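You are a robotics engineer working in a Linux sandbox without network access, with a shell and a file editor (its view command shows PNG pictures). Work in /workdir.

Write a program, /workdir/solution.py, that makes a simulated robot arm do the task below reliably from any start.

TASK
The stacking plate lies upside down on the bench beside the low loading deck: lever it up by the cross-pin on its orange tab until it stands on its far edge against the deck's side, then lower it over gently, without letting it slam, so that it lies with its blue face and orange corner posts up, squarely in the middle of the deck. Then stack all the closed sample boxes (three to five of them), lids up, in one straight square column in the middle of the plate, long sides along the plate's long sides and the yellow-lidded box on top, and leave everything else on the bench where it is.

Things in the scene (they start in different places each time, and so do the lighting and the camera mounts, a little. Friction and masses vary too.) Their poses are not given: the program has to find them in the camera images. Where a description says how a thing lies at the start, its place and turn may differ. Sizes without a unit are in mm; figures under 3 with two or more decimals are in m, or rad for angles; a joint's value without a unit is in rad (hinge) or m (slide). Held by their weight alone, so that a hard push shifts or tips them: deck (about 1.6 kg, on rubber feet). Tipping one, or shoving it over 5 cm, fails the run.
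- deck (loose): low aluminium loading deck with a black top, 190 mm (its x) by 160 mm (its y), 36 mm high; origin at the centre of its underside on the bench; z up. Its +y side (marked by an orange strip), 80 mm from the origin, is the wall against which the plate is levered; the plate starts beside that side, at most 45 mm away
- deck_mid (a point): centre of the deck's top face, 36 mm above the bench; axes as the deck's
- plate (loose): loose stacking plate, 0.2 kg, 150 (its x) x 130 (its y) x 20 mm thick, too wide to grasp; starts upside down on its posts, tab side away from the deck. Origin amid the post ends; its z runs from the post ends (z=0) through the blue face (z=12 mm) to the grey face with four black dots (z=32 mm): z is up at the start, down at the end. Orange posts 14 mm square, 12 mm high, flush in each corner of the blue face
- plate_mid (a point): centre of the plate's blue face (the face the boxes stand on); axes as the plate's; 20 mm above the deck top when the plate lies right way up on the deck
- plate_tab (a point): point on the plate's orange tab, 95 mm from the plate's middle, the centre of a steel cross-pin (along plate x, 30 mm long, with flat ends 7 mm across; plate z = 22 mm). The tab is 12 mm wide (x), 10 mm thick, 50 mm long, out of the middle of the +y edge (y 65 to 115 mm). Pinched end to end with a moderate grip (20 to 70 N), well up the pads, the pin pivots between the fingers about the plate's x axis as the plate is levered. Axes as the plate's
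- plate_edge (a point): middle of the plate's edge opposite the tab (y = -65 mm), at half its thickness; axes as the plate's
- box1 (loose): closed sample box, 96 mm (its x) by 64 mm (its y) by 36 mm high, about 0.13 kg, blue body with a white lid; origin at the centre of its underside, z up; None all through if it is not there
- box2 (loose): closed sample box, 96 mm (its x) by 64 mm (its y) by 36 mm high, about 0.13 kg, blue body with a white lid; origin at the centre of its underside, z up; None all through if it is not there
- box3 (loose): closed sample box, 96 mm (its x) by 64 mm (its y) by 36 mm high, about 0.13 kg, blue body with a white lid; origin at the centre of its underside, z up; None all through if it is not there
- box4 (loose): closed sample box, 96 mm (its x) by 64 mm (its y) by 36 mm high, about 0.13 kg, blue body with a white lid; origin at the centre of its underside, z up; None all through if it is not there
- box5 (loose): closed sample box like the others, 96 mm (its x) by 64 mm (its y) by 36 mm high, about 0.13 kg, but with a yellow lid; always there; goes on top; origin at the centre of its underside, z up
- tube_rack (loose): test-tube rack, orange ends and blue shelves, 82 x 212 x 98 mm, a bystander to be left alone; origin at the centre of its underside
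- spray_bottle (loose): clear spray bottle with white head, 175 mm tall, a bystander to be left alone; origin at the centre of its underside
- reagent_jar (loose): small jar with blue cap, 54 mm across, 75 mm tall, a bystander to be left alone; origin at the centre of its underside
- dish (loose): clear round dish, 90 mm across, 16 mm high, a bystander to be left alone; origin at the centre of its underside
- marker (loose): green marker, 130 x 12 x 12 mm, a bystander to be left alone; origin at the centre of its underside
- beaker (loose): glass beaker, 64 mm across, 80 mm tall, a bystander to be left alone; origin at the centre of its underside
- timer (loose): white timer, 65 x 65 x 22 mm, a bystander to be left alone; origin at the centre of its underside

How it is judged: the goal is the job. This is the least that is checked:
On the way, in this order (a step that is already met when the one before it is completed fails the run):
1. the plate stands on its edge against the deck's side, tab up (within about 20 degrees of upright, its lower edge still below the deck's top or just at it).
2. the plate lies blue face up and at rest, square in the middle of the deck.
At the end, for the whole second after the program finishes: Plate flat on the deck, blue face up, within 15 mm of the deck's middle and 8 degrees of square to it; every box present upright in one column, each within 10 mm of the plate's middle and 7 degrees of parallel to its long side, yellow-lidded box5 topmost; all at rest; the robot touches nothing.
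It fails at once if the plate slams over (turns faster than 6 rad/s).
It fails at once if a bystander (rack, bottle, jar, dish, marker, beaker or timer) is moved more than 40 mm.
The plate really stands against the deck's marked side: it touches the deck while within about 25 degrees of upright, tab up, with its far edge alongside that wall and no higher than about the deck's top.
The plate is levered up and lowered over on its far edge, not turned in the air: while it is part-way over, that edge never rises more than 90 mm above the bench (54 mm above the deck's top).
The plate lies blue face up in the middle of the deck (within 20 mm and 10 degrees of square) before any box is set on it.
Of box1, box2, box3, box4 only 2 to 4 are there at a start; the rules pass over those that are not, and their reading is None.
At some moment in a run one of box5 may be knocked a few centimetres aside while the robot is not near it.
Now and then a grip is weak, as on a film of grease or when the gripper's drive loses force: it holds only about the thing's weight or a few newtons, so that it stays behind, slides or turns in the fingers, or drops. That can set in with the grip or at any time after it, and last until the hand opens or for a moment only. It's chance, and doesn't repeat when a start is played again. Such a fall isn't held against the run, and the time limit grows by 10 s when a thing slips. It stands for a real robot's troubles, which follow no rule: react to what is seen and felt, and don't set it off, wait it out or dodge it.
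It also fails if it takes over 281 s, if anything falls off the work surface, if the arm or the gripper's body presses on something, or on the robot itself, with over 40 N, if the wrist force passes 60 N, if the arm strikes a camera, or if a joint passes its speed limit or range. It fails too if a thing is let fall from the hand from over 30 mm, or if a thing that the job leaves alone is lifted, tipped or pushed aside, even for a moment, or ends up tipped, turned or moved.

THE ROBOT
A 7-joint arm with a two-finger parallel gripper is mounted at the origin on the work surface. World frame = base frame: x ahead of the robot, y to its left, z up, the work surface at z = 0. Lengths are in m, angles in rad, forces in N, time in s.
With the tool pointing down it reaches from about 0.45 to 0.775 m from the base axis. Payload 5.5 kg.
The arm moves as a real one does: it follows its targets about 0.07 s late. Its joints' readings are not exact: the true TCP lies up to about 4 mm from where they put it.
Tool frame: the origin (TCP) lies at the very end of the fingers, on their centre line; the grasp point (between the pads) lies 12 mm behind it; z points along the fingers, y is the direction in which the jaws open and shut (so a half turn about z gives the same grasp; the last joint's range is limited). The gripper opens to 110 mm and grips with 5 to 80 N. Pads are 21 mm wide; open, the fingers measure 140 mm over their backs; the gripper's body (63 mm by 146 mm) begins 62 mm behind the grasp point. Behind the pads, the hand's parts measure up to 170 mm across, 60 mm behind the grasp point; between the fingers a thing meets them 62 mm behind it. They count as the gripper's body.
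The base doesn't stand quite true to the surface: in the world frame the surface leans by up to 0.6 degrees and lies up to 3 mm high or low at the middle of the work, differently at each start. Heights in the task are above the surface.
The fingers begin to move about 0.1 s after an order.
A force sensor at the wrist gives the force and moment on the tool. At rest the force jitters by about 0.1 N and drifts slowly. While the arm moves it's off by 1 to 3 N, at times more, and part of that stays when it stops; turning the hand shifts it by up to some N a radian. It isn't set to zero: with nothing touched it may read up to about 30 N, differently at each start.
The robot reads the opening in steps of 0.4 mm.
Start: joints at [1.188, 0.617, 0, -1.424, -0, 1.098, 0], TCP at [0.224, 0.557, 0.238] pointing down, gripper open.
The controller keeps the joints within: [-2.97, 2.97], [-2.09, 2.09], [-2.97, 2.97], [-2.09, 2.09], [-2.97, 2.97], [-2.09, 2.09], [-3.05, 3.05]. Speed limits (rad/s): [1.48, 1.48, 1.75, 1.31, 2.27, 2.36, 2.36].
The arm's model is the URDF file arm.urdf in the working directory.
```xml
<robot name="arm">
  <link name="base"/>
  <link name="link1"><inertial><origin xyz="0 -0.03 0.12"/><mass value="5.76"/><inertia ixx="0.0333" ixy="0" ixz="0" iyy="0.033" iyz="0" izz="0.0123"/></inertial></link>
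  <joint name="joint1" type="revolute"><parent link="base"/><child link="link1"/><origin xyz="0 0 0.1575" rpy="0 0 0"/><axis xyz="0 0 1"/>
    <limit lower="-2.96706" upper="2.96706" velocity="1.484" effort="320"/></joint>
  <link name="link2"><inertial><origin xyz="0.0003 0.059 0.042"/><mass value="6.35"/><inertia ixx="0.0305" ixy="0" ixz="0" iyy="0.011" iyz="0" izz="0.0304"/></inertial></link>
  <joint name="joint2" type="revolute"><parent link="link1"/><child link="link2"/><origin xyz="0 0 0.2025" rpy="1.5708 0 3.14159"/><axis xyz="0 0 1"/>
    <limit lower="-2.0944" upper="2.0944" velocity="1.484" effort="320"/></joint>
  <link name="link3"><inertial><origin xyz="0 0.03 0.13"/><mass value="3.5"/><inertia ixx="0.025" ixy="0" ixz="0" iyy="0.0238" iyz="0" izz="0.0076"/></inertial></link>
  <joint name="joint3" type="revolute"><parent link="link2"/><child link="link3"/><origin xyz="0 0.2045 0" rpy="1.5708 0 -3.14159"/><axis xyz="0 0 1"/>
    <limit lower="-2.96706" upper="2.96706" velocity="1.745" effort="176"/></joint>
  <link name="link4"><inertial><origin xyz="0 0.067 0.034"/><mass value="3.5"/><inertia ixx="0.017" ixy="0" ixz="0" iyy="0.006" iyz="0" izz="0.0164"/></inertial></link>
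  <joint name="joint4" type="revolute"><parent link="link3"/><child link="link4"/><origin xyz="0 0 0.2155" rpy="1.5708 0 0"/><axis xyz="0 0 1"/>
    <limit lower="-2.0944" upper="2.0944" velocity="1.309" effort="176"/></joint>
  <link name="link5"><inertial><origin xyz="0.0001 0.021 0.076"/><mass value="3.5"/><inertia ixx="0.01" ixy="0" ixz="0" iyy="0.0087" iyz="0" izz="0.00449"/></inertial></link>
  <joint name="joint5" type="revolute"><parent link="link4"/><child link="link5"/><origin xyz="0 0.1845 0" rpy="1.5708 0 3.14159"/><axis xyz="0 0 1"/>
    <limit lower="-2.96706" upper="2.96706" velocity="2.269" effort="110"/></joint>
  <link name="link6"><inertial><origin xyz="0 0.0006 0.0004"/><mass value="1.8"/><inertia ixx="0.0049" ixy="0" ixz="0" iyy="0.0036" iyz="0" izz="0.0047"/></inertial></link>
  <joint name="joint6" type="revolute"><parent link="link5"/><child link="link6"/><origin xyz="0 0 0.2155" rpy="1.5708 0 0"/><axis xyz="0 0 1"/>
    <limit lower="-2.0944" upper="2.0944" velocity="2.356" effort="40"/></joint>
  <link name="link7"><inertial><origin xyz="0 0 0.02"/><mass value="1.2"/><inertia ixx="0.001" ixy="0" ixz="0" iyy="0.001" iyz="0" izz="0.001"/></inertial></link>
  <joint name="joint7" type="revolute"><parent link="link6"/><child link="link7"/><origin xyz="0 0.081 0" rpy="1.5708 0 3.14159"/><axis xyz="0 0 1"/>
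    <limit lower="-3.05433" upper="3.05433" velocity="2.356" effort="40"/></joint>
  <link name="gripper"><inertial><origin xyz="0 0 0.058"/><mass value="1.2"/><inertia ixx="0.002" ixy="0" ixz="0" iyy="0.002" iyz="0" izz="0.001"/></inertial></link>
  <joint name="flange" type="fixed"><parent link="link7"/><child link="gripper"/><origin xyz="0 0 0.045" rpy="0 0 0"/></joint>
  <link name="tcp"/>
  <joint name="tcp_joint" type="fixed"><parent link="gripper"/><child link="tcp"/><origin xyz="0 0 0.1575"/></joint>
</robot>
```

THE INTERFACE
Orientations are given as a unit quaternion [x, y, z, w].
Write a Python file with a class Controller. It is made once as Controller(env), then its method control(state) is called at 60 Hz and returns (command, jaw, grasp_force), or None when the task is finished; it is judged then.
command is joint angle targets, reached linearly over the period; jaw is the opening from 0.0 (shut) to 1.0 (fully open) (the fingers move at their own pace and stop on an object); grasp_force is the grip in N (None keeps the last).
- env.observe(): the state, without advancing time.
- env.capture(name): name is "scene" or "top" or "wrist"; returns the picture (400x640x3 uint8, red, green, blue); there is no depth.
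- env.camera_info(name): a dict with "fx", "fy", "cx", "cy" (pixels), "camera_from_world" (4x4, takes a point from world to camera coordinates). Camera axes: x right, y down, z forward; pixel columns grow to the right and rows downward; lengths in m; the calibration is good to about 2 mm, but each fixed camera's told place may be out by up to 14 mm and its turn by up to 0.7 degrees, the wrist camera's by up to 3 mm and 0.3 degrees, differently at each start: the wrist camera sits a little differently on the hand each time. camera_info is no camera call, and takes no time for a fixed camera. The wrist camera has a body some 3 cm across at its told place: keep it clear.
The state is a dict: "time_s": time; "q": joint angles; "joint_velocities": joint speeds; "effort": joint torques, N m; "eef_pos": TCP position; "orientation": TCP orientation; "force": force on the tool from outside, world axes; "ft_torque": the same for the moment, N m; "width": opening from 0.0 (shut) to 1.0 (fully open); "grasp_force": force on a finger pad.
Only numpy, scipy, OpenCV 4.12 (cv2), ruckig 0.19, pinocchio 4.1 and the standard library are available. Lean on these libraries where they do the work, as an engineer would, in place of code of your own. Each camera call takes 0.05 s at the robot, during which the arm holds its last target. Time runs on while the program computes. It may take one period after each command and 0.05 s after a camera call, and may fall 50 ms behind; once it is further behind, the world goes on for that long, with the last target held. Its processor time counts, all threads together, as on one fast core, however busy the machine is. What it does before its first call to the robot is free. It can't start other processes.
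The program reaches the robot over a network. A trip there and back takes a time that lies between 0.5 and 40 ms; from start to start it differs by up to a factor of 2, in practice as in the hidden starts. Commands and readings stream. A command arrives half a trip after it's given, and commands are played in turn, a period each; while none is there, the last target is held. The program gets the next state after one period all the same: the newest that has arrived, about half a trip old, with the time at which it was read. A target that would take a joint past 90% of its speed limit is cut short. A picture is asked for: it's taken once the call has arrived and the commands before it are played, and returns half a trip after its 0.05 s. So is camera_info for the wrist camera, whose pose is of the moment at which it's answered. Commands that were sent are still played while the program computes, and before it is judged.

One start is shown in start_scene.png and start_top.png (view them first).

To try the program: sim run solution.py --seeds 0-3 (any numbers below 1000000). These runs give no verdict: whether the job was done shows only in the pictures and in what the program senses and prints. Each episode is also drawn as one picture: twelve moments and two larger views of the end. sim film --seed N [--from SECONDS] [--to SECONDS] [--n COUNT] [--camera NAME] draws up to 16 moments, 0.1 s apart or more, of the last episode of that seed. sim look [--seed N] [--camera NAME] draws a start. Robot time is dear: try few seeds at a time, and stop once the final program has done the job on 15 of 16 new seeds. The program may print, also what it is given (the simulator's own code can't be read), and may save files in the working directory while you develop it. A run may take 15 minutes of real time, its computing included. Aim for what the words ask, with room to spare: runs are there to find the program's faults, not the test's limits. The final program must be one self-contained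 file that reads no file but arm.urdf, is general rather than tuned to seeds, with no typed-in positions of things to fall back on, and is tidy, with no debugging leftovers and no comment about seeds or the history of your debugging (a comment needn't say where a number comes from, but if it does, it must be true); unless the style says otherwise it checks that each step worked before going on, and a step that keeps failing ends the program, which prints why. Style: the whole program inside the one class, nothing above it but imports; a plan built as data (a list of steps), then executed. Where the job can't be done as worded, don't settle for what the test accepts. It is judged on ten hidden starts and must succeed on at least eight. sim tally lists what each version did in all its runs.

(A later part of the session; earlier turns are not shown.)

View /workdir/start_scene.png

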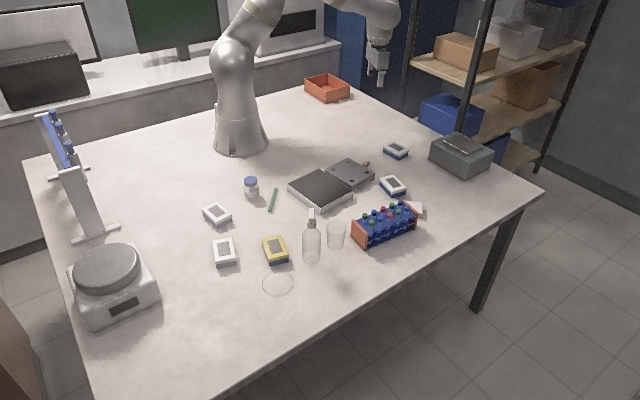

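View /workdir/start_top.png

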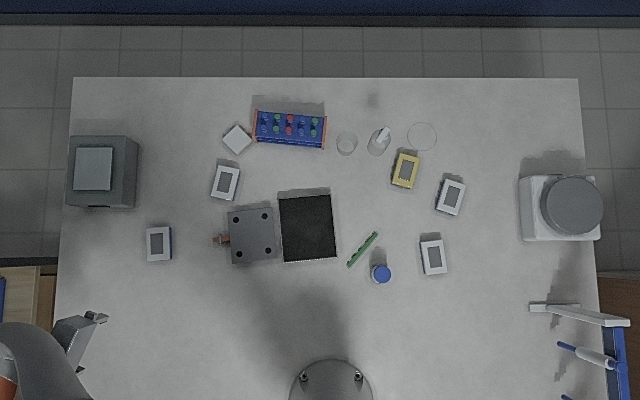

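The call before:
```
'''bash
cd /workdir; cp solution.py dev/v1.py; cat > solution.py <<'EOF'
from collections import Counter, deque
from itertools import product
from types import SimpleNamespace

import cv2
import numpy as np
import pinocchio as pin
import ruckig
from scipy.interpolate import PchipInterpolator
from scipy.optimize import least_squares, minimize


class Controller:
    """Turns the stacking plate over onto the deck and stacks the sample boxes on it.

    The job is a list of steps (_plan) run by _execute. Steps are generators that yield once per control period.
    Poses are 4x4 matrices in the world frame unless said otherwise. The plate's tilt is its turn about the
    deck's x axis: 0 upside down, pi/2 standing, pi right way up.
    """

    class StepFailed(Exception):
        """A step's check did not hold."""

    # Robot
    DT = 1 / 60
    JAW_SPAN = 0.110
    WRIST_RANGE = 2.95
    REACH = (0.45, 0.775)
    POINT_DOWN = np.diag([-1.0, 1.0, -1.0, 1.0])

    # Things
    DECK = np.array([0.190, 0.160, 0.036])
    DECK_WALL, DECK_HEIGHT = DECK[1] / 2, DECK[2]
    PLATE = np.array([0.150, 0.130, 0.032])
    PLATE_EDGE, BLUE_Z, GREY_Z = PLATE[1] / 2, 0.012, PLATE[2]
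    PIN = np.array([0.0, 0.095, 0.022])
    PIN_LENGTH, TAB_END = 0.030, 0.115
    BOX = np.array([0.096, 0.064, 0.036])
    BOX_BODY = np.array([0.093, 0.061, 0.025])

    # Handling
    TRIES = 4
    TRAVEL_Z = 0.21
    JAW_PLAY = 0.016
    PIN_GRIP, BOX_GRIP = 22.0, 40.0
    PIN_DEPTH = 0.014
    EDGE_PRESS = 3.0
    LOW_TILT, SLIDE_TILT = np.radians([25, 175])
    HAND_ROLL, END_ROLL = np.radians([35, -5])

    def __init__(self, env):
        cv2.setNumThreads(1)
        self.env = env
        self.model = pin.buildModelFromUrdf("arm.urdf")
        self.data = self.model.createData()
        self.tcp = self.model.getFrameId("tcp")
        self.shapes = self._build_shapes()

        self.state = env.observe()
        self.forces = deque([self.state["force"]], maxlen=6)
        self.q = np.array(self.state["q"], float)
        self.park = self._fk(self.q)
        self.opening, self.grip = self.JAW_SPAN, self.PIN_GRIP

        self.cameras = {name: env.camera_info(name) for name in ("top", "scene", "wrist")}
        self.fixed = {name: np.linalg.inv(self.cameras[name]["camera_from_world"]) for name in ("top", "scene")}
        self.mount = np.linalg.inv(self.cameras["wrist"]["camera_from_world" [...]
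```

        """Lower the carried box onto a pose whose height is known within a margin, and let go."""
        yield from self._move(self._holding_at(pose, margin), 0.05, limit=15)
        self.carried = None
        yield from self._touch(2 * margin + 0.002)
        yield from self._release()

    def _see_held_box(self):
        """Measure how the box sits in the fingers: it can slide, and turn about the jaws' axis."""
        view = yield from self._look()
        pivot = 3 + np.argmax(np.abs(self.box_in_hand[1, :3]))
        for turn, slide in product((0, -0.2, 0.2), (0, 0.008, 0.016)):
            guess = self._nudge(view.hand, [0, 0, slide], [0, turn, 0]) @ self.box_in_hand
            match = self._find(view, "label", guess, 0.02, [0], free=(0, 1, 2, pivot))[0]
            if match.score > 0.7:
                self.box_in_hand = np.linalg.inv(view.hand) @ match.pose
                return
        raise self.StepFailed("the box has shifted in the fingers")

    def _pick(self, box):
        self._require((yield from self._see_box(box)), "it is not where it was")
        yield from self._take(box, *self._choose_grasp(box))
        yield from self._see_held_box()
        lid_up_the_pads = -self._at(self.box_in_hand, [0, 0, self.BOX[2]])[2]
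        self._require(lid_up_the_pads > 0.012, "it is sliding out of the fingers")

    def _place(self, level):
        camera_side = self.deck[:3, 0] + 0.5 * self.deck[:3, 1]
        slot = min((self._nudge(self._slot(level), turn=[0, 0, turn]) for turn in (0, np.pi)),
                   key=lambda pose: self._holding_at(pose, 0)[:3, 0] @ camera_side)
        yield from self._travel(self._holding_at(slot, 0.025), 0.3)
        yield from self._see_held_box()
        yield from self._set_down(slot, 0.003)

    def _column_top(self, view, levels):
        """The column's top box if it is at one of the levels, with its level and whether it sits as it should."""
        for level in levels:
            slot = self._slot(level)
            for box in self._find_boxes(view, slot, 0.05, 1):
                offset = self._at(np.linalg.inv(slot), box.pose[:3, 3])
                turn = (self._yaw(box.pose) - self._yaw(slot) + np.pi / 2) % np.pi - np.pi / 2
                if abs(offset[2]) < 0.012:
                    box.level = level
                    box.in_line = (np.hypot(*offset[:2]) < 0.006 and abs(turn) < np.radians(4)
                                   and box.yellow == (level == self.box_count))
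                    return box
        return None

    def _check_box(self, box, level):
        self.opening, slot = self.JAW_SPAN, self._slot(level)
        yield from self._travel(self._hand(self._at(slot, [0, 0, 0.1]), self._yaw(slot)), clearance=0)
        top = self._column_top((yield from self._look()), [level])
        self._require(top and top.in_line, "it is not sitting squarely on the column")
        self.boxes, self.stacked = [other for other in self.boxes if other is not box], level

    def _loose_boxes(self, view):
        """The lid-up boxes in a top picture, other than the column."""
        column = self._project(view.matrix, view.pose, self._slot(self.stacked + 1)[:3, 3])

        def apart(box):
            lid = self._project(view.matrix, view.pose, self._at(box.pose, [0, 0, self.BOX[2]]))
            return not self.stacked or np.linalg.norm(lid - column) > 12

        return list(filter(apart, self._find_boxes(view, self._bench_middle(), 0.65, 10)))

    def _finish(self):
        yield from self._travel(self.park)
        view = yield from self._look("top")
        self._require(not self._loose_boxes(view), "a box is still on the bench")
        self._require(any(box.yellow and self._in_slot(box.pose, self.stacked)
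                          for box in self._find_boxes(view, self._slot(self.stacked), 0.03, 1)),
                      "the yellow box is not on top of the column")
        self.finished = True

    # ------------------------------------------------------------------------------------------------ recovery

    def _let_go(self):
        """Set down whatever is still in the hand, open it, and rise."""
        yield from self._wait(0.3)
        if self.held_width is not None:
            if not self._slipped():
                if self.carried:
                    yield from self._travel(self._holding_at(self.carried.pose, 0.03), 0.3)
                yield from self._touch(self._fk(self.q)[2, 3] - self.deck[2, 3], speed=0.012)
            yield from self._release()
        self.carried, hand = None, self._fk(self.q)
        yield from self._move(self._raised(hand, max(0.0, self._clearance() - hand[2, 3])), 0.15, limit=40)

    def _refind_plate(self):
        """The plate lies upside down on the bench or right way up on the deck, or else leans on the deck's side."""
        self.opening, yaw = self.JAW_SPAN, self._yaw(self.deck)
        yield from self._travel(self._hand(self._at(self.deck, [-0.02, 0.09, self.TRAVEL_Z + 0.02]), yaw))
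        view = yield from self._look()
        self._remeasure_deck(view)
        upside_down = self._plate_on_foot([0, self.DECK_WALL + self.GREY_Z, 0], 0)
        matches = [self._find(view, face, guess, 0.07, range(-30, 31, 3), free=(0, 1, 5))[0]
                   for face, guess in (("grey face", upside_down), ("blue face", self._laid_plate()))]
        if max(match.score for match in matches) < 0.8:
            hand = self._hand(self._at(self.deck, [0, 0.2, self.TRAVEL_Z]), yaw + np.pi / 2)
            yield from self._travel(self._nudge(hand, turn=[0, self.HAND_ROLL, 0]))
            view = yield from self._look()
            for tilt in np.radians(range(90, 170, 6)):
                leaning = self._plate_on_rim([0, self.DECK_WALL - self.DECK_HEIGHT / np.tan(tilt), 0], tilt)
                matches += self._find(view, "blue face", leaning, 0.03, [0], free=range(6))
        best = max(matches, key=lambda match: match.score)
        self._require(best.score > 0.6, "it is not in sight")
        self.plate, self.unsure = best.pose, False

    def _refind_boxes(self):
        """Count the column again and find the other boxes. One that is out of line or has fallen over is a stray."""
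        self.opening, self.stray = self.JAW_SPAN, None
        levels = range(min(self.stacked + 1, self.box_count), 0, -1)
        spot = self._at(self._slot(levels[0]), [-0.02, 0, 0.16])
        yield from self._travel(self._hand(spot, self._yaw(self.plate)))
        view = yield from self._look()
        match = self._find(view, "blue face", self.plate, 0.025, range(-9, 10, 3), free=(0, 1, 5))[0]
        if match.score > 0.55:
            self.plate = match.pose
        top = self._column_top(view, levels)
        self.stacked = top.level if top else 0
        yield from self._travel(self.park)
        view = yield from self._look("top")
        self.boxes = self._loose_boxes(view)
        if top and not top.in_line:
            self.stray, self.stacked = top, self.stacked - 1
        elif self.stacked + len(self.boxes) < self.box_count:
            self.stray = yield from self._search_fallen_box(view)
        else:
            self._require(self.stacked + len(self.boxes) == self.box_count, "there are too many in sight")
            self.plate_laid = self.stacked > 0 or self._plate_centred(0.006, 3)
            self._require(not self.stacked or self._plate_centred(0.012, 6), "the loaded plate has been knocked aside")
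        self.unsure = False

    def _search_fallen_box(self, top):
        """Find a box that does not lie flat with its lid up: by its blue body, or else by its slanted label."""
        fresh = self._blue(top) & (1 - cv2.dilate(self._blue(self.overviews[0]), np.ones((5, 5), np.uint8)))
        self._blank_known(fresh, top)
        _, _, stats, centres = cv2.connectedComponentsWithStats(fresh)
        areas = stats[1:, cv2.CC_STAT_AREA]
        blob = None
        if len(areas) and areas.max() > 12:
            ray = top.pose[:3, :3] @ np.linalg.solve(top.matrix, [*centres[1 + areas.argmax()], 1])
            blob = top.pose[:3, 3] + ray * (self.deck[2, 3] + self.BOX[2] - top.pose[2, 3]) / ray[2]
            blob[2] = self.deck[2, 3]
            box = yield from self._see_fallen_box(self._level(blob, 0))
            if box:
                return box
        spots = [match.pose for match in self._find(top, "label", self.deck, 0.17, range(-90, 90, 6), count=4)
                 if all(np.linalg.norm((match.pose - other.pose)[:2, 3]) > 0.05 for other in self.boxes)]
        yellow = not any(other.yellow for other in self.boxes) and self.stacked + 1 == self.box_count
        for spot in ([] if blob is None else [self._level(blob, 0)]) + spots[:2]:
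            box = SimpleNamespace(pose=spot, yellow=yellow)
            if (yield from self._see_box(box)) and all(
                    np.linalg.norm((box.pose - other.pose)[:3, 3]) > 0.03 for other in self.boxes):
                return box
        raise self.StepFailed("one of them is not in sight")

    def _see_fallen_box(self, near):
        """Fit a box on its side, end or lid to the blue seen from three places. Returns None if none fits."""
        views = []
        for side, lean in ((0, 0), (0.11, 0), (-0.11, 0)):
            yield from self._travel(self._hover(near, side))
            view = yield from self._look()
            self._blank_known(view.clear, view)
            view.blue = self._blue(view) & view.clear
            region = np.ones_like(view.clear)
            self._blank(region, view, near, [0.14, 0.14, self.BOX[0]])
            view.blue[region > 0] = 0
            views.append(view)
        total = sum(int(view.blue.sum()) for view in views) + 1

        def mismatch(pose):
            wrong = 0
            for view in views:
                shown = view.clear.copy()
                self._blank(shown, view, pose, self.BOX_BODY)
                shown ^= view.clear
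                if self._at(np.linalg.inv(pose), view.pose[:3, 3])[2] > self.BOX_BODY[2]:
                    self._blank(shown, view, self._nudge(pose, [0, 0, self.BOX_BODY[2]]),
                                self.BOX - [0, 0, self.BOX_BODY[2]])
                wrong += cv2.countNonZero(shown ^ view.blue)
            return wrong / total

        def improve(pose, steps, effort):
            def moved(x):
                centre = self._pose(self._at(pose, [0, 0, self.BOX[2] / 2]), self.lean)
                return self._nudge(centre, *np.split(x @ steps, 2)) @ np.linalg.inv(centre) @ pose

            fit = minimize(lambda x: mismatch(moved(x)), np.zeros(len(steps)), method="Nelder-Mead", options={
                "initial_simplex": np.eye(len(steps) + 1, len(steps)), "maxfev": effort})
            return SimpleNamespace(pose=moved(fit.x), misfit=fit.fun, yellow=False)

        steps = np.diag([0.012, 0.012, 0.008, 0.2, 0.2, 0.3])
        fits = []
        for turn, height, turns in (([np.pi, 0, 0], 2, 3), ([np.pi / 2, 0, 0], 1, 6), ([0, np.pi / 2, 0], 0, 6)):
            for yaw in np.arange(turns) * np.pi / 3:
                centre = self._nudge(self._level(self._at(near, [0, 0, self.BOX[height] / 2]), yaw), turn=turn)
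                fits.append(improve(self._nudge(centre, [0, 0, -self.BOX[2] / 2]), steps[[0, 1, 5]], 60))
        fits = sorted(fits, key=lambda fit: fit.misfit)[:3]
        level = min((improve(fit.pose, steps[[0, 1, 2, 5]] / 3, 120) for fit in fits), key=lambda fit: fit.misfit)
        slanted = min((improve(improve(fit.pose, steps, 250).pose, steps / 3, 150) for fit in fits),
                      key=lambda fit: fit.misfit)
        best = slanted if slanted.misfit < level.misfit - 0.04 else level
        return best if best.misfit < 0.25 and best.pose[2, 2] < 0.7 else None

    def _rolling(self, pose):
        """For a box resting in a pose: the width to grip, two grasps that can each roll it a quarter turn towards
        lid up with the hand leaning 45 degrees before and after, and its pose after the roll."""
        frame, size = self._upright_frame(pose)
        up = frame[:3, 2]
        rising = pose[:3, 2] if abs(pose[:3, 2] @ up) < 0.5 else frame[:3, 1]
        axis, back = np.cross(rising, up), (rising + up) / np.sqrt(2)
        centre = self._at(frame, [0, 0, size[2] / 2])
        grasps = [self._pose(centre - 0.004 * back, np.c_[np.cross(jaws, -back), jaws, -back]) for jaws in (axis, -axis)]
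        turn = pin.exp3(axis * np.pi / 2)
        rolled = self._pose(centre + up * (size[1] - size[2]) / 2 + turn @ (pose[:3, 3] - centre), turn @ pose[:3, :3])
        return size[0], grasps, rolled

    def _best_roll(self, box, pose):
        """The less crowded way to roll a box from a pose, as (crowding, grasp, width, pose after)."""
        width, grasps, rolled = self._rolling(pose)
        after = rolled @ np.linalg.inv(pose)
        costs = [self._crowding(grasp, width, box) + self._crowding(after @ grasp, width, box) for grasp in grasps]
        return min(costs), grasps[np.argmin(costs)], width, rolled

    def _set_aside(self, box):
        """Carry a stray box to an open part of the bench, where there is room to roll it over if need be."""
        top = self.overviews[0]
        free = 1 - top.silhouettes.astype(np.uint8)
        self._blank_known(free, top, deck=True)
        room = cv2.distanceTransform(free, cv2.DIST_L2, 3) * top.pose[2, 3] / top.matrix[0, 0]
        frame, _ = self._upright_frame(box.pose)
        options = []
        for radius, bearing in product(np.linspace(0.5, 0.65, 4), np.linspace(-0.9, 0.9, 19)):
            x, y, _ = self._at(np.linalg.inv(self.deck), [radius * np.cos(bearing), radius * np.sin(bearing), 0])
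            spot = self._level(self._at(self.deck, [x, y, 0]), bearing)
            clear = self._sample(room, self._project(top.matrix, top.pose, spot[None, None, :3, 3])).item()
            if clear > 0.08:
                pose = spot @ np.linalg.inv(frame) @ box.pose
                options.append((self._best_roll(box, pose)[0] - 20 * min(clear, 0.15), pose))
        self._require(options, "there is no room on the bench")
        pose = min(options, key=lambda option: option[0])[1]
        yield from self._take(box, *self._choose_grasp(box))
        yield from self._travel(self._holding_at(pose, 0.03), 0.3)
        yield from self._set_down(pose, 0.008)
        box.pose = pose

    def _roll_box(self, box):
        _, grasp, width, rolled = self._best_roll(box, box.pose)
        yield from self._take(box, grasp, width)
        yield from self._move(self._holding_at(box.pose, 0.06), 0.1)
        yield from self._move(self._holding_at(rolled, 0.06), 0.1, spin=0.8)
        box.pose = rolled
        yield from self._set_down(rolled, 0.007)
        yield from self._move(self._nudge(self._fk(self.q), [0, 0, -0.05]), 0.1)

    # -------------------------------------------------------------------------------------------------- frames

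    @staticmethod
    def _pose(position, rotation):
        pose = np.eye(4)
        pose[:3, :3], pose[:3, 3] = rotation, position
        return pose

    @staticmethod
    def _at(pose, points):
        return np.asarray(points) @ pose[:3, :3].T + pose[:3, 3]

    @staticmethod
    def _yaw(pose):
        return np.arctan2(pose[1, 0], pose[0, 0])

    @staticmethod
    def _grid(*ticks):
        return np.array(list(product(*ticks)))

    def _nudge(self, pose, shift=(0, 0, 0), turn=(0, 0, 0)):
        """A pose shifted and turned (rotation vector) along its own axes."""
        return pose @ self._pose(shift, pin.exp3(np.asarray(turn, float)))

    def _raised(self, pose, height):
        return self._pose(pose[:3, 3] + height * self.lean[:, 2], pose[:3, :3])

    def _level(self, position, yaw):
        """Pose lying level with the bench."""
        return self._pose(position, self.lean @ pin.rpy.rpyToMatrix(0.0, 0.0, yaw))

    def _hand(self, position, yaw):
        """Hand pointing down, with its camera on the side that yaw points to."""
        return self._level(position, yaw) @ self.POINT_DOWN

    def _bench_middle(self):
        return self._level([np.mean(self.REACH), 0, self.deck[2, 3] if self.calibrated else 0], 0)

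    # -------------------------------------------------------------------------------------------------- motion

    def _fk(self, q):
        pin.framesForwardKinematics(self.model, self.data, np.asarray(q, float))
        return self.data.oMf[self.tcp].homogeneous.copy()

    def _ik(self, pose, q):
        """Joints for a pose, with the elbow upright unless the last joint would run out of range."""
        q = q.copy()
        for locked in (2, 6):
            q[locked] = 0.0 if locked == 2 else np.sign(q[6]) * self.WRIST_RANGE
            for _ in range(40):
                now = self._fk(q)
                error = np.r_[pose[:3, 3] - now[:3, 3], pin.log3(pose[:3, :3] @ now[:3, :3].T)]
                if np.abs(error).max() < 1e-6:
                    break
                jacobian = pin.computeFrameJacobian(self.model, self.data, q, self.tcp, pin.LOCAL_WORLD_ALIGNED)
                jacobian[:, locked] = 0
                step = jacobian.T @ np.linalg.solve(jacobian @ jacobian.T + 1e-5 * np.eye(6), error)
                q += step / max(1.0, np.abs(step).max() / 0.3)
            if abs(q[6]) <= self.WRIST_RANGE:
                break
        self._require(np.abs(error).max() < 1e-3 and np.all(np.abs(q) < self.model.upperPositionLimit - 0.015),
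                      f"{np.round(pose[:3, 3], 3)} is out of reach")
        return q

    def _wait(self, seconds):
        for _ in range(round(seconds / self.DT)):
            yield

    def _settle(self):
        for _ in range(40):
            yield
            if np.abs(self.state["q"] - self.q).max() < 2e-4:
                return

    def _slipped(self):
        return self.held_width is not None and self.state["width"] * self.JAW_SPAN < self.held_width - 0.005

    def _follow(self, poses, speed, spin=1.5, limit=25.0, contact=None, press=None):
        """Move through poses, watching the wrist force and the grip.

        limit: a change of force that fails the step.
        contact: an upward force that ends the move, which then returns True.
        press: an upward force to keep, by giving way up or down a little."""
        knots, times, last = [self.q], [0.0], self._fk(self.q)
        for pose in poses:
            q = self._ik(pose, knots[-1])
            span = max(np.linalg.norm(pose[:3, 3] - last[:3, 3]) / speed,
                       np.linalg.norm(pin.log3(last[:3, :3].T @ pose[:3, :3])) / spin,
                       np.max(np.abs(q - knots[-1]) / (0.65 * self.model.velocityLimit)))
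            if span > 1e-3:
                knots.append(q)
                times.append(times[-1] + span)
                last = pose
        if len(knots) == 1:
            return False
        path = PchipInterpolator(times, knots)
        request, timing = ruckig.InputParameter(1), ruckig.Trajectory(1)
        request.current_position, request.target_position = [0.0], [times[-1]]
        request.max_velocity, request.max_acceleration, request.max_jerk = [1.0], [3.0], [20.0]
        ruckig.Ruckig(1).calculate(request, timing)

        rest, give, change = np.mean(self.forces, axis=0), 0.0, np.zeros(3)
        for t in np.arange(self.DT, timing.duration + self.DT, self.DT):
            self.q = path(timing.at_time(min(t, timing.duration))[0][0])
            if press:
                give = np.clip(give + 2e-4 * self.DT * (change[2] - press), -0.0015, 0.003)
                self.q = self._ik(self._raised(self._fk(self.q), give), self.q)
            yield
            change = np.mean(list(self.forces)[-2:], axis=0) - rest
            slipped, bumped = self._slipped(), np.linalg.norm(change) > limit
            if slipped or bumped or (contact and change[2] > contact):
                yield from self._halt(slipped)
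                self._require(not slipped, "it slipped out of the fingers")
                self._require(not bumped, "the hand met an unexpected force")
                return True
        return False

    def _halt(self, coast):
        """Stop a move: coast to rest, or else pull the target back to where the arm is."""
        velocity = np.array(self.state["joint_velocities"])
        if coast:
            targets = self.q + np.cumsum(np.linspace(velocity, 0 * velocity, 10) * self.DT, axis=0)
        else:
            targets = np.linspace(self.q, self.state["q"], 4)[1:]
        for self.q in targets:
            yield

    def _move(self, goal, speed, **options):
        """Move in a straight line."""
        start = self._fk(self.q)
        offset = np.linalg.inv(start) @ goal
        turn = pin.log3(offset[:3, :3])
        poses = [self._nudge(start, share * offset[:3, 3], share * turn) for share in np.linspace(0, 1, 13)[1:]]
        return (yield from self._follow(poses, speed, **options))

    def _touch(self, depth, force=3.0, speed=0.006):
        """Creep down until something pushes back; returns whether it did."""
        yield from self._settle()
        yield from self._wait(0.1)
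        touched = yield from self._move(self._raised(self._fk(self.q), -depth), speed, contact=force, limit=35)
        yield from self._settle()
        return touched

    def _clearance(self):
        """Height at which the fingertips pass over everything, the column with one more box included."""
        if not self.plate_laid:
            return self.TRAVEL_Z
        return max(self.TRAVEL_Z, self._slot(min(self.stacked + 1, self.box_count) + 1)[2, 3] + 0.015)

    def _travel(self, goal, speed=0.4, clearance=None):
        """Rise, swing round the base above everything, and come down to the goal."""
        def polar(pose):
            x, y, z = pose[:3, 3]
            bearing, yaw = np.arctan2(y, x), np.arctan2(-pose[0, 1], pose[1, 1])
            slant = pin.log3(self._hand(pose[:3, 3], yaw)[:3, :3].T @ pose[:3, :3])
            return np.array([z, np.hypot(x, y), bearing, np.angle(np.exp(1j * (yaw - bearing))), *slant])

        def cartesian(z, radius, bearing, wrist, *slant):
            hand = self._hand([radius * np.cos(bearing), radius * np.sin(bearing), z], bearing + wrist)
            return self._nudge(hand, turn=slant)

        start, end = polar(self._fk(self.q)), polar(goal)
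        if abs(start[3]) > 3 and np.sign(start[3]) == np.sign(self.q[6]):
            start[3] -= 2 * np.pi * np.sign(start[3])
        height = max(self._clearance() if clearance is None else clearance, start[0], end[0])
        corners = [start, np.r_[height, start[1:]], np.r_[height, end[1:]], end]
        for first, last in zip(corners, corners[1:]):
            yield from self._follow([cartesian(*point) for point in np.linspace(first, last, 21)[1:]], speed, limit=35)

    def _close(self, width, force):
        yield from self._settle()
        self.opening, self.grip, self.held_width = 0.0, force, width
        yield from self._wait(0.6)
        if abs(self.state["width"] * self.JAW_SPAN - width) > 0.004:
            yield from self._release()
            raise self.StepFailed("the fingers did not close on it")

    def _release(self):
        width = max(self.held_width, self.state["width"] * self.JAW_SPAN)
        self.opening, self.held_width = min(width + self.JAW_PLAY, self.JAW_SPAN), None
        yield from self._wait(0.45)

    # -------------------------------------------------------------------------------------------------- vision

    def _build_shapes(self):
        """Each shape is a list of (outline, colour). An outline has rows of point and outward normal in the thing's
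        own frame; the colour is a mix of red, green and blue that is higher inside the outline than outside."""
        dark, blue, grey = np.array([[-1 / 3, -1 / 3, -1 / 3], [-1, 0, 1], [-0.6, -0.6, 0.4]], np.float32)

        def side(a, b, z, count):
            a, b = np.array([*a, z]), np.array([*b, z])
            normal = np.cross(b - a, [0, 0, 1]) / np.linalg.norm(b - a)
            return np.c_[np.linspace(a, b, count), np.tile(normal, (count, 1))]

        def flanks(x, start, end, z, count):
            return np.vstack([side((x, start), (x, end), z, count), side((-x, end), (-x, start), z, count)])

        def rectangle(x, y, z, trim, count):
            return np.vstack([flanks(x, trim - y, y - trim, z, count), side((trim - x, -y), (x - trim, -y), z, count),
                              side((x - trim, y), (trim - x, y), z, count)])

        def tab(z, count):
            return np.vstack([flanks(0.006, 0.069, 0.086, z, count), flanks(0.006, 0.104, 0.113, z, count)])

        angle = np.linspace(0, 2 * np.pi, 20, endpoint=False)
        ring = np.c_[np.cos(angle), np.sin(angle), 0 * angle]
        dots = np.vstack([np.c_[0.009 * ring + [x, y, self.GREY_Z], ring]
                          for x, y in product((-0.05, 0.05), (-0.042, 0.042))])
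        upper = np.vstack([dots[dots[:, 1] > 0], flanks(self.PLATE[0] / 2, -0.015, 0.06, self.GREY_Z, 20)])
        return {
            "deck": [(rectangle(0.092, 0.077, self.DECK_HEIGHT, 0.006, 30), dark)],
            "grey face": [(dots, dark), (tab(0.027, 3), -blue)],
            "upper grey face": [(upper, dark), (tab(0.027, 5)[:10], -blue)],
            "blue face": [(rectangle(*self.PLATE[:2] / 2, self.BLUE_Z, 0.022, 20), blue), (tab(0.017, 5), -blue)],
            "label": [(rectangle(0.030, 0.018, self.BOX[2], 0.003, 14), grey)],
        }

    def _look(self, name="wrist"):
        """Take a picture once the arm is still. The view's clear mask leaves out the hand itself."""
        yield from self._settle()
        image = self.env.capture(name).astype(np.float32)
        info, hand = self.cameras[name], self._fk(self.env.observe()["q"])
        view = SimpleNamespace(
            image=image * np.float32(128 / np.percentile(image[::4, ::4], 75)),
            matrix=np.array([[info["fx"], 0, info["cx"]], [0, info["fy"], info["cy"]], [0, 0, 1]]),
            pose=hand @ self.mount if name == "wrist" else self.fixed[name],
            hand=hand, clear=np.ones(image.shape[:2], np.uint8))
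        if name == "wrist":
            finger = self.state["width"] * self.JAW_SPAN / 2 + 0.008
            for y in (-finger, finger):
                self._blank(view.clear, view, self._nudge(hand, [0, y, -0.075]), [0.026, 0.02, 0.077])
            self._blank(view.clear, view, self._nudge(hand, [0, 0, -0.08]), [0.048, 0.18, 0.006])
        return view

    @staticmethod
    def _project(matrix, camera, points):
        rays = (points - camera[:3, 3]) @ camera[:3, :3] @ matrix.T
        return rays[..., :2] / rays[..., 2:]

    @staticmethod
    def _sample(image, pixels):
        return cv2.remap(image, pixels.astype(np.float32), None, cv2.INTER_LINEAR)

    @staticmethod
    def _blue(view):
        red, _, blue = cv2.split(cv2.GaussianBlur(view.image, (0, 0), 0.7))
        return (blue > 1.3 * red + 6).astype(np.uint8)

    def _blank(self, mask, view, pose, size):
        """Zero a mask where a block appears; the pose is that of the middle of its underside."""
        corners = self._at(pose, self._grid((-0.5, 0.5), (-0.5, 0.5), (0, 1)) * size)
        pixels = np.rint(self._project(view.matrix, view.pose, corners)).astype(np.int32)
        cv2.fillConvexPoly(mask, cv2.convexHull(pixels), 0)

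    def _blank_known(self, mask, view, deck=False):
        """Zero a mask where the laid plate, the column and the lid-up boxes appear, and the deck if asked."""
        margin = [0.012, 0.012, 0]
        blocks = [(self.plate, self.PLATE + margin), (self._slot(1), self.BOX * [1, 1, self.stacked] + margin)]
        blocks += [(box.pose, self.BOX + margin) for box in self.boxes]
        blocks += [(self.deck, self.DECK + [0, 0.07, 0])] if deck else []
        for pose, size in blocks:
            self._blank(mask, view, pose, size)

    def _edges(self, view, shape, pose, reach):
        """Look for a shape's edges within reach pixels of where a pose puts them."""
        offsets = np.arange(-reach - 2, reach + 2.01, 0.5)
        rows = []
        for outline, colour in shape:
            points, normals = self._at(pose, outline[:, :3]), outline[:, 3:] @ pose[:3, :3].T
            pixels = self._project(view.matrix, view.pose, points)
            along, outward = (self._project(view.matrix, view.pose, points + 1e-4 * way) - pixels
                              for way in (np.cross(normals, pose[:3, 2]), normals))
            along /= np.linalg.norm(along, axis=1, keepdims=True)
            across = along[:, ::-1] * [1, -1]
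            across *= np.sign(np.sum(across * outward, axis=1, keepdims=True))
            lines = pixels[:, None] + offsets[:, None] * across[:, None]
            profile = sum(self._sample(view.image, lines + k * along[:, None]) @ colour for k in (-1, 0, 1)) / 3
            profile = cv2.GaussianBlur(profile, (5, 1), 1.0)
            drop = profile[:, :-4] - profile[:, 4:]
            best = 1 + np.argmax(drop[:, 1:-1], axis=1)
            before, peak, after = (drop[np.arange(len(best)), best + k] for k in (-1, 0, 1))
            fine = np.clip(0.25 * (after - before) / np.maximum(2 * peak - before - after, 1e-6), -0.5, 0.5)
            found = pixels + (offsets[best + 2] + fine)[:, None] * across
            rows.append(np.c_[outline[:, :3], found, across, peak][self._sample(view.clear, lines).all(axis=1)])
        rows = np.vstack(rows)
        strong = rows[rows[:, 7] > 6]
        return SimpleNamespace(in_view=len(rows), points=strong[:, :3], pixels=strong[:, 3:5], across=strong[:, 5:7])

    def _misfit(self, matrix, camera, pose, edges):
        pixels = self._project(matrix, camera, self._at(pose, edges.points))
        return np.sum((pixels - edges.pixels) * edges.across, axis=1)

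    def _refine(self, view, name, pose, free, reaches=(6, 3, 2)):
        """Fit a pose's free coordinates (0-2 shifts, 3-5 turns, along its own axes) to the edges seen.
        The score is the share of the shape's edges that agree."""
        shape, axes = self.shapes[name], np.eye(6)[list(free)]

        def moved(x):
            return self._nudge(pose, *np.split(x @ axes, 2))

        for reach in reaches:
            edges = self._edges(view, shape, pose, reach)
            if len(edges.points) < 15:
                return SimpleNamespace(pose=pose, score=0.0)
            fit = least_squares(lambda x: np.r_[self._misfit(view.matrix, view.pose, moved(x), edges), 10 * x],
                                np.zeros(len(axes)), loss="cauchy", f_scale=reach / 4, x_scale=0.01, max_nfev=12)
            pose = moved(fit.x)
        agreeing = np.sum(np.abs(fit.fun[:-len(axes)]) < 0.8)
        total = sum(len(outline) for outline, _ in shape)
        return SimpleNamespace(pose=pose, score=agreeing / max(edges.in_view, 0.6 * total))

    def _find(self, view, name, near, radius, turns, free=(0, 1, 2, 5), count=1):
        """Match a shape in the plane of a pose, within a radius and at the given turns (degrees), and refine it.
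        Returns count matches, best first. The far cameras cannot tell height or slant, and leave them alone."""
        shape = self.shapes[name]
        height = shape[0][0][0, 2]
        distance = np.linalg.norm(self._at(near, [0, 0, height]) - view.pose[:3, 3])
        far = distance > 0.6
        cell = max(0.001, 0.9 * distance / view.matrix[0, 0], 0 if far else radius / 60)
        rim = int(max(np.linalg.norm(outline[:, :2], axis=1).max() for outline, _ in shape) / cell) + 2
        half = int(radius / cell)
        ticks = np.arange(-half - rim, half + rim + 1) * cell
        plane = np.stack([*np.meshgrid(ticks, ticks), np.full((len(ticks), len(ticks)), height)], -1)
        pixels = self._project(view.matrix, view.pose, self._at(near, plane))
        flat = cv2.GaussianBlur(self._sample(view.image, pixels), (0, 0), 1.0)
        clear = cv2.erode(self._sample(view.clear, pixels), np.ones((5, 5), np.uint8))
        slopes = [np.stack(np.gradient(flat @ colour)[::-1]) for _, colour in shape]
        slopes = [slope * clear / (np.hypot(*slope) + 4) for slope in slopes]

        size = 2 * half + 1
        best, best_turn = np.full((size, size), -np.inf, np.float32), np.zeros((size, size))
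        for turn in np.radians(turns):
            rotation = pin.rpy.rpyToMatrix(0.0, 0.0, turn)[:2, :2]
            score = np.zeros_like(best)
            for (outline, _), slope in zip(shape, slopes):
                cells = np.rint(outline[:, :2] @ rotation.T / cell).astype(int) + rim
                for (i, j), (nx, ny) in zip(cells, (outline[:, 3:5] @ rotation.T).tolist()):
                    score -= nx * slope[0, j:j + size, i:i + size] + ny * slope[1, j:j + size, i:i + size]
            best_turn[score > best] = turn
            np.maximum(best, score, out=best)

        matches = []
        for _ in range(count):
            i, j = cv2.minMaxLoc(best)[3]
            cv2.circle(best, (i, j), int(0.025 / cell), -1e9, -1)
            pose = self._nudge(near, [(i - half) * cell, (j - half) * cell, 0], [0, 0, best_turn[j, i]])
            matches.append(self._refine(view, name, pose, (0, 1, 5), (2, 2)) if far
                           else self._refine(view, name, pose, free))
        return sorted(matches, key=lambda match: -match.score)

    def _locate(self, view, name, near, radius, turns, least=0.6, **options):
        match = self._find(view, name, near, radius, turns, **options)[0]
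        self._require(match.score > least, f"the {name} is not in sight")
        return match.pose

    def _find_boxes(self, view, near, radius, count, free=(0, 1, 2, 5)):
        """Boxes lying lid up: a grey label in a plain white or yellow lid."""
        border = self.shapes["label"][0][0]

        def colours(pose, outward):
            points = self._at(pose, border[None, :, :3] + outward * border[:, 3:])
            pixels = self._project(view.matrix, view.pose, points)
            return self._sample(view.image, pixels)[self._sample(view.clear, pixels) > 0]

        boxes = []
        for match in self._find(view, "label", near, radius, range(-90, 90, 6), free, count):
            if match.score < 0.85 or any(np.linalg.norm((match.pose - box.pose)[:2, 3]) < 0.058 for box in boxes):
                continue
            lid, label = colours(match.pose, 0.007), np.median(colours(match.pose, -0.007), axis=0)
            tone = np.median(lid, axis=0)
            plain = np.mean(np.abs(lid - tone).max(axis=1) < 0.3 * tone.max()) > 0.7
            if plain and np.ptp(label) < 0.25 * label.max() and tone[2] < 1.25 * tone[0]:
                boxes.append(SimpleNamespace(pose=match.pose, yellow=bool(tone[2] < 0.85 * tone[:2].mean())))
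        return boxes

    def _silhouettes(self, view, known):
        """Mask of the things in a picture and their shadows, leaving out the known (pose, size) blocks."""
        brightness = cv2.GaussianBlur(view.image.mean(axis=2), (0, 0), 1.0)
        edges = (np.hypot(*np.gradient(brightness)) > 2.5).astype(np.float32)
        for pose, size in known:
            self._blank(edges, view, pose, size + [0.04, 0.04, 0])
        return cv2.morphologyEx(edges, cv2.MORPH_CLOSE, cv2.getStructuringElement(cv2.MORPH_ELLIPSE, (17, 17)))

    def _occupied(self, points):
        """For each point, whether both fixed cameras show something standing all the way up to it."""
        posts = points * np.array([[[1, 1, share]] for share in (0.2, 0.4, 0.6, 0.8, 1.0)])
        return np.min([self._sample(view.silhouettes, self._project(view.matrix, view.pose, posts))
                       for view in self.overviews], axis=(0, 1))
EOF
sed -i 's/for side, lean in ((0, 0), (0.11, 0), (-0.11, 0)):/for side in (0, 0.11, -0.11):/' solution.py
cat > dev/logged.py <<'EOF'
import sys, pickle, time, os, traceback, numpy as np, cv2
sys.path.insert(0,'/workdir')
import solution
np.set_printoptions(precision=4,suppress=True,linewidth=160)
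V=True
class Controller(solution.Controller):
    def __init__(s,env):
        s.views=[]; s.trace=[]; super().__init__(env); s.tag='%04d'%(int(s.fixed['top'][0,3]*1e7)%10000); print('tag',s.tag)
    def _plan(s):
        def wrap(name,f):
            def g(*a):
                t=s.state['time_s']; yield from f(*a); print('%.1f-%.1f %s'%(t,s.state['time_s'],name),s.note(name,a))
            return g
        return [(n,wrap(n,f),*a) for n,f,*a in super()._plan()]
    def note(s,n,a):
        if 'plate' in n:
            p=s._plate_place(); return 'tilt %.1f yaw %.1f rim %s mid %s pin %s'%(np.degrees(p.tilt),np.degrees(p.yaw),p.rim,p.middle,s.pin_in_hand)
        if 'pick' in n or 'place' in n: return s.box_in_hand[:3,3],s.box_in_hand[:3,2]
        if s.stray: return s.stray.pose[:3,3],s.stray.pose[:3,2],s.stacked,len(s.boxes)
        return ''
    def _column_top(s,v,l):
        b=super()._column_top(v,l)
        if b: print('   top',b.level,s._at(np.linalg.inv(s._slot(b.level)),b.pose[:3,3]),'%.1f'%np.degrees(s._yaw(b.pose)-s._yaw(s.plate)))
        return b
    def _see_fallen_box(s,n):
        b=yield from super()._see_fallen_box(n); print('   fallen',n[:3,3],b and (b.misfit,b.pose[:3,2])); return b
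    def _look(s,*a,**k):
        v=yield from super()._look(*a,**k)
        d=dict(vars(v)); d['image']=(v.image*.8).clip(0,255).astype(np.uint8); d['clear']=v.clear.copy(); d['t']=s.state['time_s']; d['lean']=s.lean
        d['known']=dict(deck=s.deck,plate=s.plate,stacked=s.stacked,boxes=[dict(vars(b)) for b in s.boxes or []]); s.views.append(d); return v
    def control(s,st):
        try: r=super().control(st)
        except Exception: traceback.print_exc(file=sys.stdout); r=None
        s.trace.append(np.r_[st['time_s'],st['eef_pos'],st['force'],st['width']*110,st['grasp_force'],st['ft_torque'],st['q'],s.held_width or 0])
        if r is None: pickle.dump(dict(views=s.views[:2]+s.views[2:][-55:],trace=np.array(s.trace)),open('data/run_%s.pkl'%s.tag,'wb'))
        return r
EOF
sed -i 's/s.held is not None/s.held_width is not None/' dev/fault.py; sed -i 's/\*1.2,0/*1.5,0/' dev/show.py
cat > dev/faults.json <<'EOF'
{"*":[],
"9871":[["_place",2,1.85,0.3]],
"3492":[["_place",2,2.3,0.3]],
"8698":[["_place",2,1.85,0.3]],
"1578":[["_place",3,2.0,0.3]]}
EOF
awk 'length>120' solution.py; python dev/toptest.py | awk '{print $1,$5,$6}' | tr '\n' ';'; dev/run.sh dev/fault.py 1,3,4
```

```text
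        grasps = [self._pose(centre - 0.004 * back, np.c_[np.cross(jaws, -back), jaws, -back]) for jaws in (axis, -axis)]
seed 1: ran (134.12 s, 3.86 s of it while the program computed)
  peaks (forces smoothed over 0.04 s; joint_speed as a share of its limit): {'wrist_N': 14.52, 'joint_speed': 0.7}
  printed:
    tag 3492
    0.0-0.1 survey the bench 
    0.1-7.7 calibrate the cameras 
    7.7-14.7 grip the pin 
    14.7-22.4 lever the plate up tilt 90.0 yaw 0.1 rim [-0.0046  0.0812 -0.0013] mid [-0.0049  0.1012  0.0637] pin [ 0.0005 -0.0003 -0.0137]
    22.4-24.8 stand the plate against the deck tilt 94.1 yaw -0.0 rim [-0.0041  0.0833 -0.0015] mid [-0.0043  0.0986  0.0648] pin [ 0.0005 -0.0004 -0.0137]
    24.8-33.7 lower the plate over tilt 94.1 yaw -0.0 rim [-0.0041  0.0833 -0.0015] mid [-0.0043  0.0986  0.0648] pin [ 0.0005 -0.0004 -0.0137]
    33.7-36.3 check the plate tilt 180.0 yaw 0.3 rim [0.0008 0.0659 0.036 ] mid [0.0012 0.0009 0.056 ] pin [ 0.0005 -0.0004 -0.0137]
    36.3-42.6 pick box 1 (([-0.0006, -0.0002,  0.0114]), ([-0.0032, -0.    , -1.    ]))
    42.6-49.4 place box 1 (([-0.0006, -0.0003,  0.0113]), ([-0.005,  0.   , -1.   ]))
       top 1 [-0.0002 -0.0001 -0.0011] 0.0
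    49.4-50.5 check box 1 
    50.5-57.0 pick box 2 (([ 0.0001, -0.0002,  0.0112]), ([-0.0033, -0.    , -1.    ]))
    FAULT 59.2833 [0.4822 0.2148 0.21  ]
    59.9 s: could not place box 2: it slipped out of the fingers.
    59.9-60.6 let go 
       top 1 [-0.0003 -0.0012 -0.0021] 1.2
       fallen [0.4305 0.2128 0.0011] ((0.1571), ([-0.3353,  0.9317,  0.1396]))
    60.6-68.9 find the boxes (([0.4324, 0.2015, 0.0248]), ([-0.3353,  0.9317,  0.1396]), 1, 1)
    68.9-81.8 set the stray box aside (([0.3902, 0.5205, 0.0309]), ([ 0.7833, -0.6216, -0.0029]), 1, 1)
    81.8-97.7 roll the stray box over (([ 0.404 ,  0.5092, -0.0011]), ([0.0086, 0.0061, 0.9999]), 1, 1)
       top 1 [-0.0003 -0.0012 -0.0019] 1.2
    97.7-103.4 find the boxes 
    103.4-109.2 pick box 2 (([-0.0003, -0.0001,  0.0117]), ([ 0.0059,  0.    , -1.    ]))
    109.2-115.9 place box 2 (([-0.0004, -0.0002,  0.0115]), ([ 0.0052,  0.    , -1.    ]))
       top 2 [ 0.     -0.0002 -0.0014] -0.0
    115.9-116.9 check box 2 
    116.9-122.9 pick box 3 (([-0.0005, -0.0004,  0.0122]), ([-0.0095,  0.    , -1.    ]))
    122.9-128.7 place box 3 (([-0.0006, -0.0004,  0.0123]), ([-0.0048,  0.    , -1.    ]))
       top 3 [-0.0001 -0.0001  0.0001] 0.0
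    128.7-129.7 check box 3 
    129.7-132.0 check the finished job 
    Done: the plate is on the deck with 3 boxes stacked on it.
seed 3: ran (244.15 s, 9.71 s of it while the program computed)
  peaks (forces smoothed over 0.04 s; joint_speed as a share of its limit): {'wrist_N': 15.77, 'joint_speed': 0.65}
  printed:
    tag 8698
    0.0-0.1 survey the bench 
    0.1-8.6 calibrate the cameras 
    8.6-15.4 grip the pin 
    15.4-23.1 lever the plate up tilt 89.9 yaw 0.1 rim [-0.0064  0.0813 -0.0014] mid [-0.0068  0.1014  0.0635] pin [ 0.0005 -0.0006 -0.0135]
    23.1-25.5 stand the plate against the deck tilt 94.1 yaw -0.1 rim [-0.0053  0.0834 -0.0015] mid [-0.0057  0.0987  0.0647] pin [ 0.0005 -0.0006 -0.0134]
    25.5-34.4 lower the plate over tilt 94.1 yaw -0.1 rim [-0.0053  0.0834 -0.0015] mid [-0.0057  0.0987  0.0647] pin [ 0.0005 -0.0006 -0.0134]
    34.4-37.2 check the plate tilt 180.0 yaw 0.0 rim [0.0013 0.0659 0.036 ] mid [0.0014 0.0009 0.056 ] pin [ 0.0005 -0.0006 -0.0134]
    37.2-44.0 pick box 1 (([-0.0001, -0.0006,  0.0124]), ([ 0.0035, -0.    , -1.    ]))
    44.0-50.6 place box 1 (([ 0.    , -0.0005,  0.0123]), ([ 0.0007,  0.    , -1.    ]))
       top 1 [-0.0005 -0.0001  0.0002] -0.0
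    50.6-51.6 check box 1 
    51.6-57.8 pick box 2 (([-0.001 , -0.0004,  0.0115]), ([ 0.0033,  0.    , -1.    ]))
    FAULT 59.65 [ 0.4798 -0.2629  0.21  ]
    60.3 s: could not place box 2: it slipped out of the fingers.
    60.3-61.0 let go 
       top 1 [-0.0047 -0.004   0.0003] -0.3
    61.0-65.4 find the boxes (([ 0.5436, -0.1867,  0.053 ]), ([-0.0073,  0.0016,  1.    ]), 0, 1)
    65.4-79.4 set the stray box aside (([ 0.3484,  0.3587, -0.0056]), ([-0.0073,  0.0016,  1.    ]), 0, 1)
       fallen [ 0.3962 -0.1981 -0.0033] ((0.2068), ([-0.85  , -0.0086,  0.5267]))
    79.4-91.6 find the boxes (([ 0.3926, -0.1917,  0.0126]), ([-0.85  , -0.0086,  0.5267]), 0, 2)
    91.6-105.6 set the stray box aside (([0.5261, 0.3819, 0.0277]), ([ 0.5646, -0.8253,  0.0054]), 0, 2)
    105.6-120.1 roll the stray box over (([ 0.5365,  0.367 , -0.0042]), ([-0.0073,  0.0016,  1.    ]), 0, 2)
       fallen [ 0.5359  0.3712 -0.0033] ((0.1654), ([ 0.5322, -0.744 ,  0.404 ]))
    120.1-131.1 find the boxes (([0.5369, 0.3594, 0.021 ]), ([ 0.5322, -0.744 ,  0.404 ]), 0, 2)
    135.9 s: could not set the stray box aside: the fingers did not close on it.
    135.9-137.9 let go (([0.5369, 0.3594, 0.021 ]), ([ 0.5322, -0.744 ,  0.404 ]), 0, 2)
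       fallen [ 0.5367  0.368  -0.0033] ((0.1687), ([ 0.5657, -0.7426,  0.3585]))
    137.9-147.9 find the boxes (([0.538 , 0.3579, 0.022 ]), ([ 0.5657, -0.7426,  0.3585]), 0, 2)
    152.8 s: could not set the stray box aside: the fingers did not close on it.
    152.8-154.8 let go (([0.538 , 0.3579, 0.022 ]), ([ 0.5657, -0.7426,  0.3585]), 0, 2)
       fallen [ 0.5384  0.3659 -0.0033] ((0.1656), ([ 0.5698, -0.7476,  0.3412]))
    154.8-164.9 find the boxes (([0.5397, 0.357 , 0.022 ]), ([ 0.5698, -0.7476,  0.3412]), 0, 2)
    164.9-176.3 set the stray box aside (([0.5261, 0.3819, 0.0277]), ([ 0.5646, -0.8253,  0.0054]), 0, 2)
    176.3-190.4 roll the stray box over (([ 0.5365,  0.367 , -0.0042]), ([-0.0073,  0.0016,  1.    ]), 0, 2)
    190.4-196.8 find the boxes 
    196.8-203.0 pick box 1 (([-0.0006, -0.0005,  0.0127]), ([ 0.0074,  0.    , -1.    ]))
    203.0-210.1 place box 1 (([-0.0005, -0.0005,  0.0128]), ([ 0.0063,  0.    , -1.    ]))
       top 1 [-0.0002 -0.0001  0.0007] 0.1
    210.1-211.1 check box 1 
    211.1-217.4 pick box 2 (([-0.0006, -0.0004,  0.0114]), ([ 0.0008, -0.    , -1.    ]))
    217.4-225.2 place box 2 (([-0.0006, -0.0003,  0.0114]), ([ 0.0017, -0.    , -1.    ]))
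       top 2 [-0.0004 -0.0002 -0.0015] -0.1
    225.2-226.1 check box 2 
    226.1-232.5 pick box 3 (([-0.0017, -0.0005,  0.0124]), ([ 0.0028,  0.    , -1.    ]))
    232.5-238.1 place box 3 (([-0.0016, -0.0005,  0.0123]), ([-0.0001,  0.    , -1.    ]))
       top 3 [-0.0002 -0.0001  0.0006] 0.0
    238.1-239.0 check box 3 
    239.0-242.2 check the finished job 
    Done: the plate is on the deck with 3 boxes stacked on it.
seed 4: ran (151.79 s, 4.28 s of it while the program computed)
  peaks (forces smoothed over 0.04 s; joint_speed as a share of its limit): {'wrist_N': 10.92, 'joint_speed': 0.77}
  printed:
    tag 1578
    0.0-0.1 survey the bench 
    0.1-8.0 calibrate the cameras 
    8.0-13.9 grip the pin 
    13.9-21.5 lever the plate up tilt 90.2 yaw 0.2 rim [ 0.0076  0.0818 -0.0017] mid [0.0071 0.1016 0.0633] pin [ 0.0002 -0.0003 -0.0133]
    21.5-24.0 stand the plate against the deck tilt 94.3 yaw 0.1 rim [ 0.0086  0.0839 -0.0021] mid [0.0081 0.099  0.0642] pin [ 0.0002 -0.0003 -0.0131]
    24.0-32.9 lower the plate over tilt 94.3 yaw 0.1 rim [ 0.0086  0.0839 -0.0021] mid [0.0081 0.099  0.0642] pin [ 0.0002 -0.0003 -0.0131]
    32.9-35.5 check the plate tilt 180.0 yaw -0.6 rim [0.0024 0.0663 0.036 ] mid [0.0017 0.0013 0.056 ] pin [ 0.0002 -0.0003 -0.0131]
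    35.5-42.6 pick box 1 (([-0.0009, -0.0003,  0.012 ]), ([ 0.013 , -0.    , -0.9999]))
    42.6-49.6 place box 1 (([-0.0007, -0.0003,  0.0118]), ([ 0.0065, -0.    , -1.    ]))
       top 1 [-0.0003 -0.0001  0.0002] 0.0
    49.6-50.6 check box 1 
    50.6-57.1 pick box 2 (([-0.0007, -0.0002,  0.0103]), ([-0.003,  0.   , -1.   ]))
    57.1-63.0 place box 2 (([-0.0007, -0.0002,  0.0104]), ([-0.0029,  0.    , -1.    ]))
       top 2 [-0.0002 -0.     -0.0017] 0.1
    63.0-64.1 check box 2 
    64.1-70.3 pick box 3 (([-0.0007, -0.0003,  0.0116]), ([ 0.0058,  0.    , -1.    ]))
    FAULT 72.3083 [0.6341 0.1828 0.2099]
    72.9 s: could not place box 3: it slipped out of the fingers.
    72.9-73.7 let go 
       top 2 [-0.0004  0.0002 -0.0025] 0.1
       fallen [0.6138 0.1607 0.0032] ((0.1328), ([-0.1697,  0.9707,  0.17  ]))
    73.7-83.6 find the boxes (([0.6098, 0.1514, 0.0241]), ([-0.1697,  0.9707,  0.17  ]), 2, 1)
    83.6-97.8 set the stray box aside (([ 0.3252, -0.3802,  0.0394]), ([-0.7833, -0.6216,  0.0108]), 2, 1)
    97.8-111.4 roll the stray box over (([ 0.3109, -0.3916,  0.0076]), ([0.0082, 0.007 , 0.9999]), 2, 1)
       top 2 [-0.0003  0.0001 -0.0028] 0.0
    111.4-117.2 find the boxes 
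    117.2-125.5 pick box 3 (([-0.0001, -0.0004,  0.0122]), ([-0.0096,  0.    , -1.    ]))
    125.5-131.8 place box 3 (([-0.0001, -0.0003,  0.0122]), ([-0.0101,  0.    , -0.9999]))
       top 3 [-0.0003 -0.     -0.0004] 0.1
    131.8-132.8 check box 3 
    132.8-139.5 pick box 4 (([-0.0004, -0.0004,  0.0118]), ([ 0.0094, -0.    , -1.    ]))
    139.5-145.8 place box 4 (([-0.0002, -0.0003,  0.0116]), ([ 0.004,  0.   , -1.   ]))
       top 4 [-0.0001 -0.0001 -0.0002] 0.0
    145.8-146.8 check box 4 
    146.8-149.8 check the finished job 
    Done: the plate is on the deck with 4 boxes stacked on it.
seed 1 drawn, picture: /workdir/pics/film_13_1.png
seed 3 drawn, picture: /workdir/pics/film_13_3.png
seed 4 drawn, picture: /workdir/pics/film_13_4.png
3 run
Traceback (most recent call last):
  File "/workdir/dev/toptest.py", line 6, in <module>
    v0=pickle.load(open('data/run_9871.pkl','rb'))['views'][0]; out=[]
       ~~~~~~~~~~~^^^^^^^^^^^^^^^^^^^^^^^^^^^^^^^^
_pickle.UnpicklingError: pickle data was truncated
```

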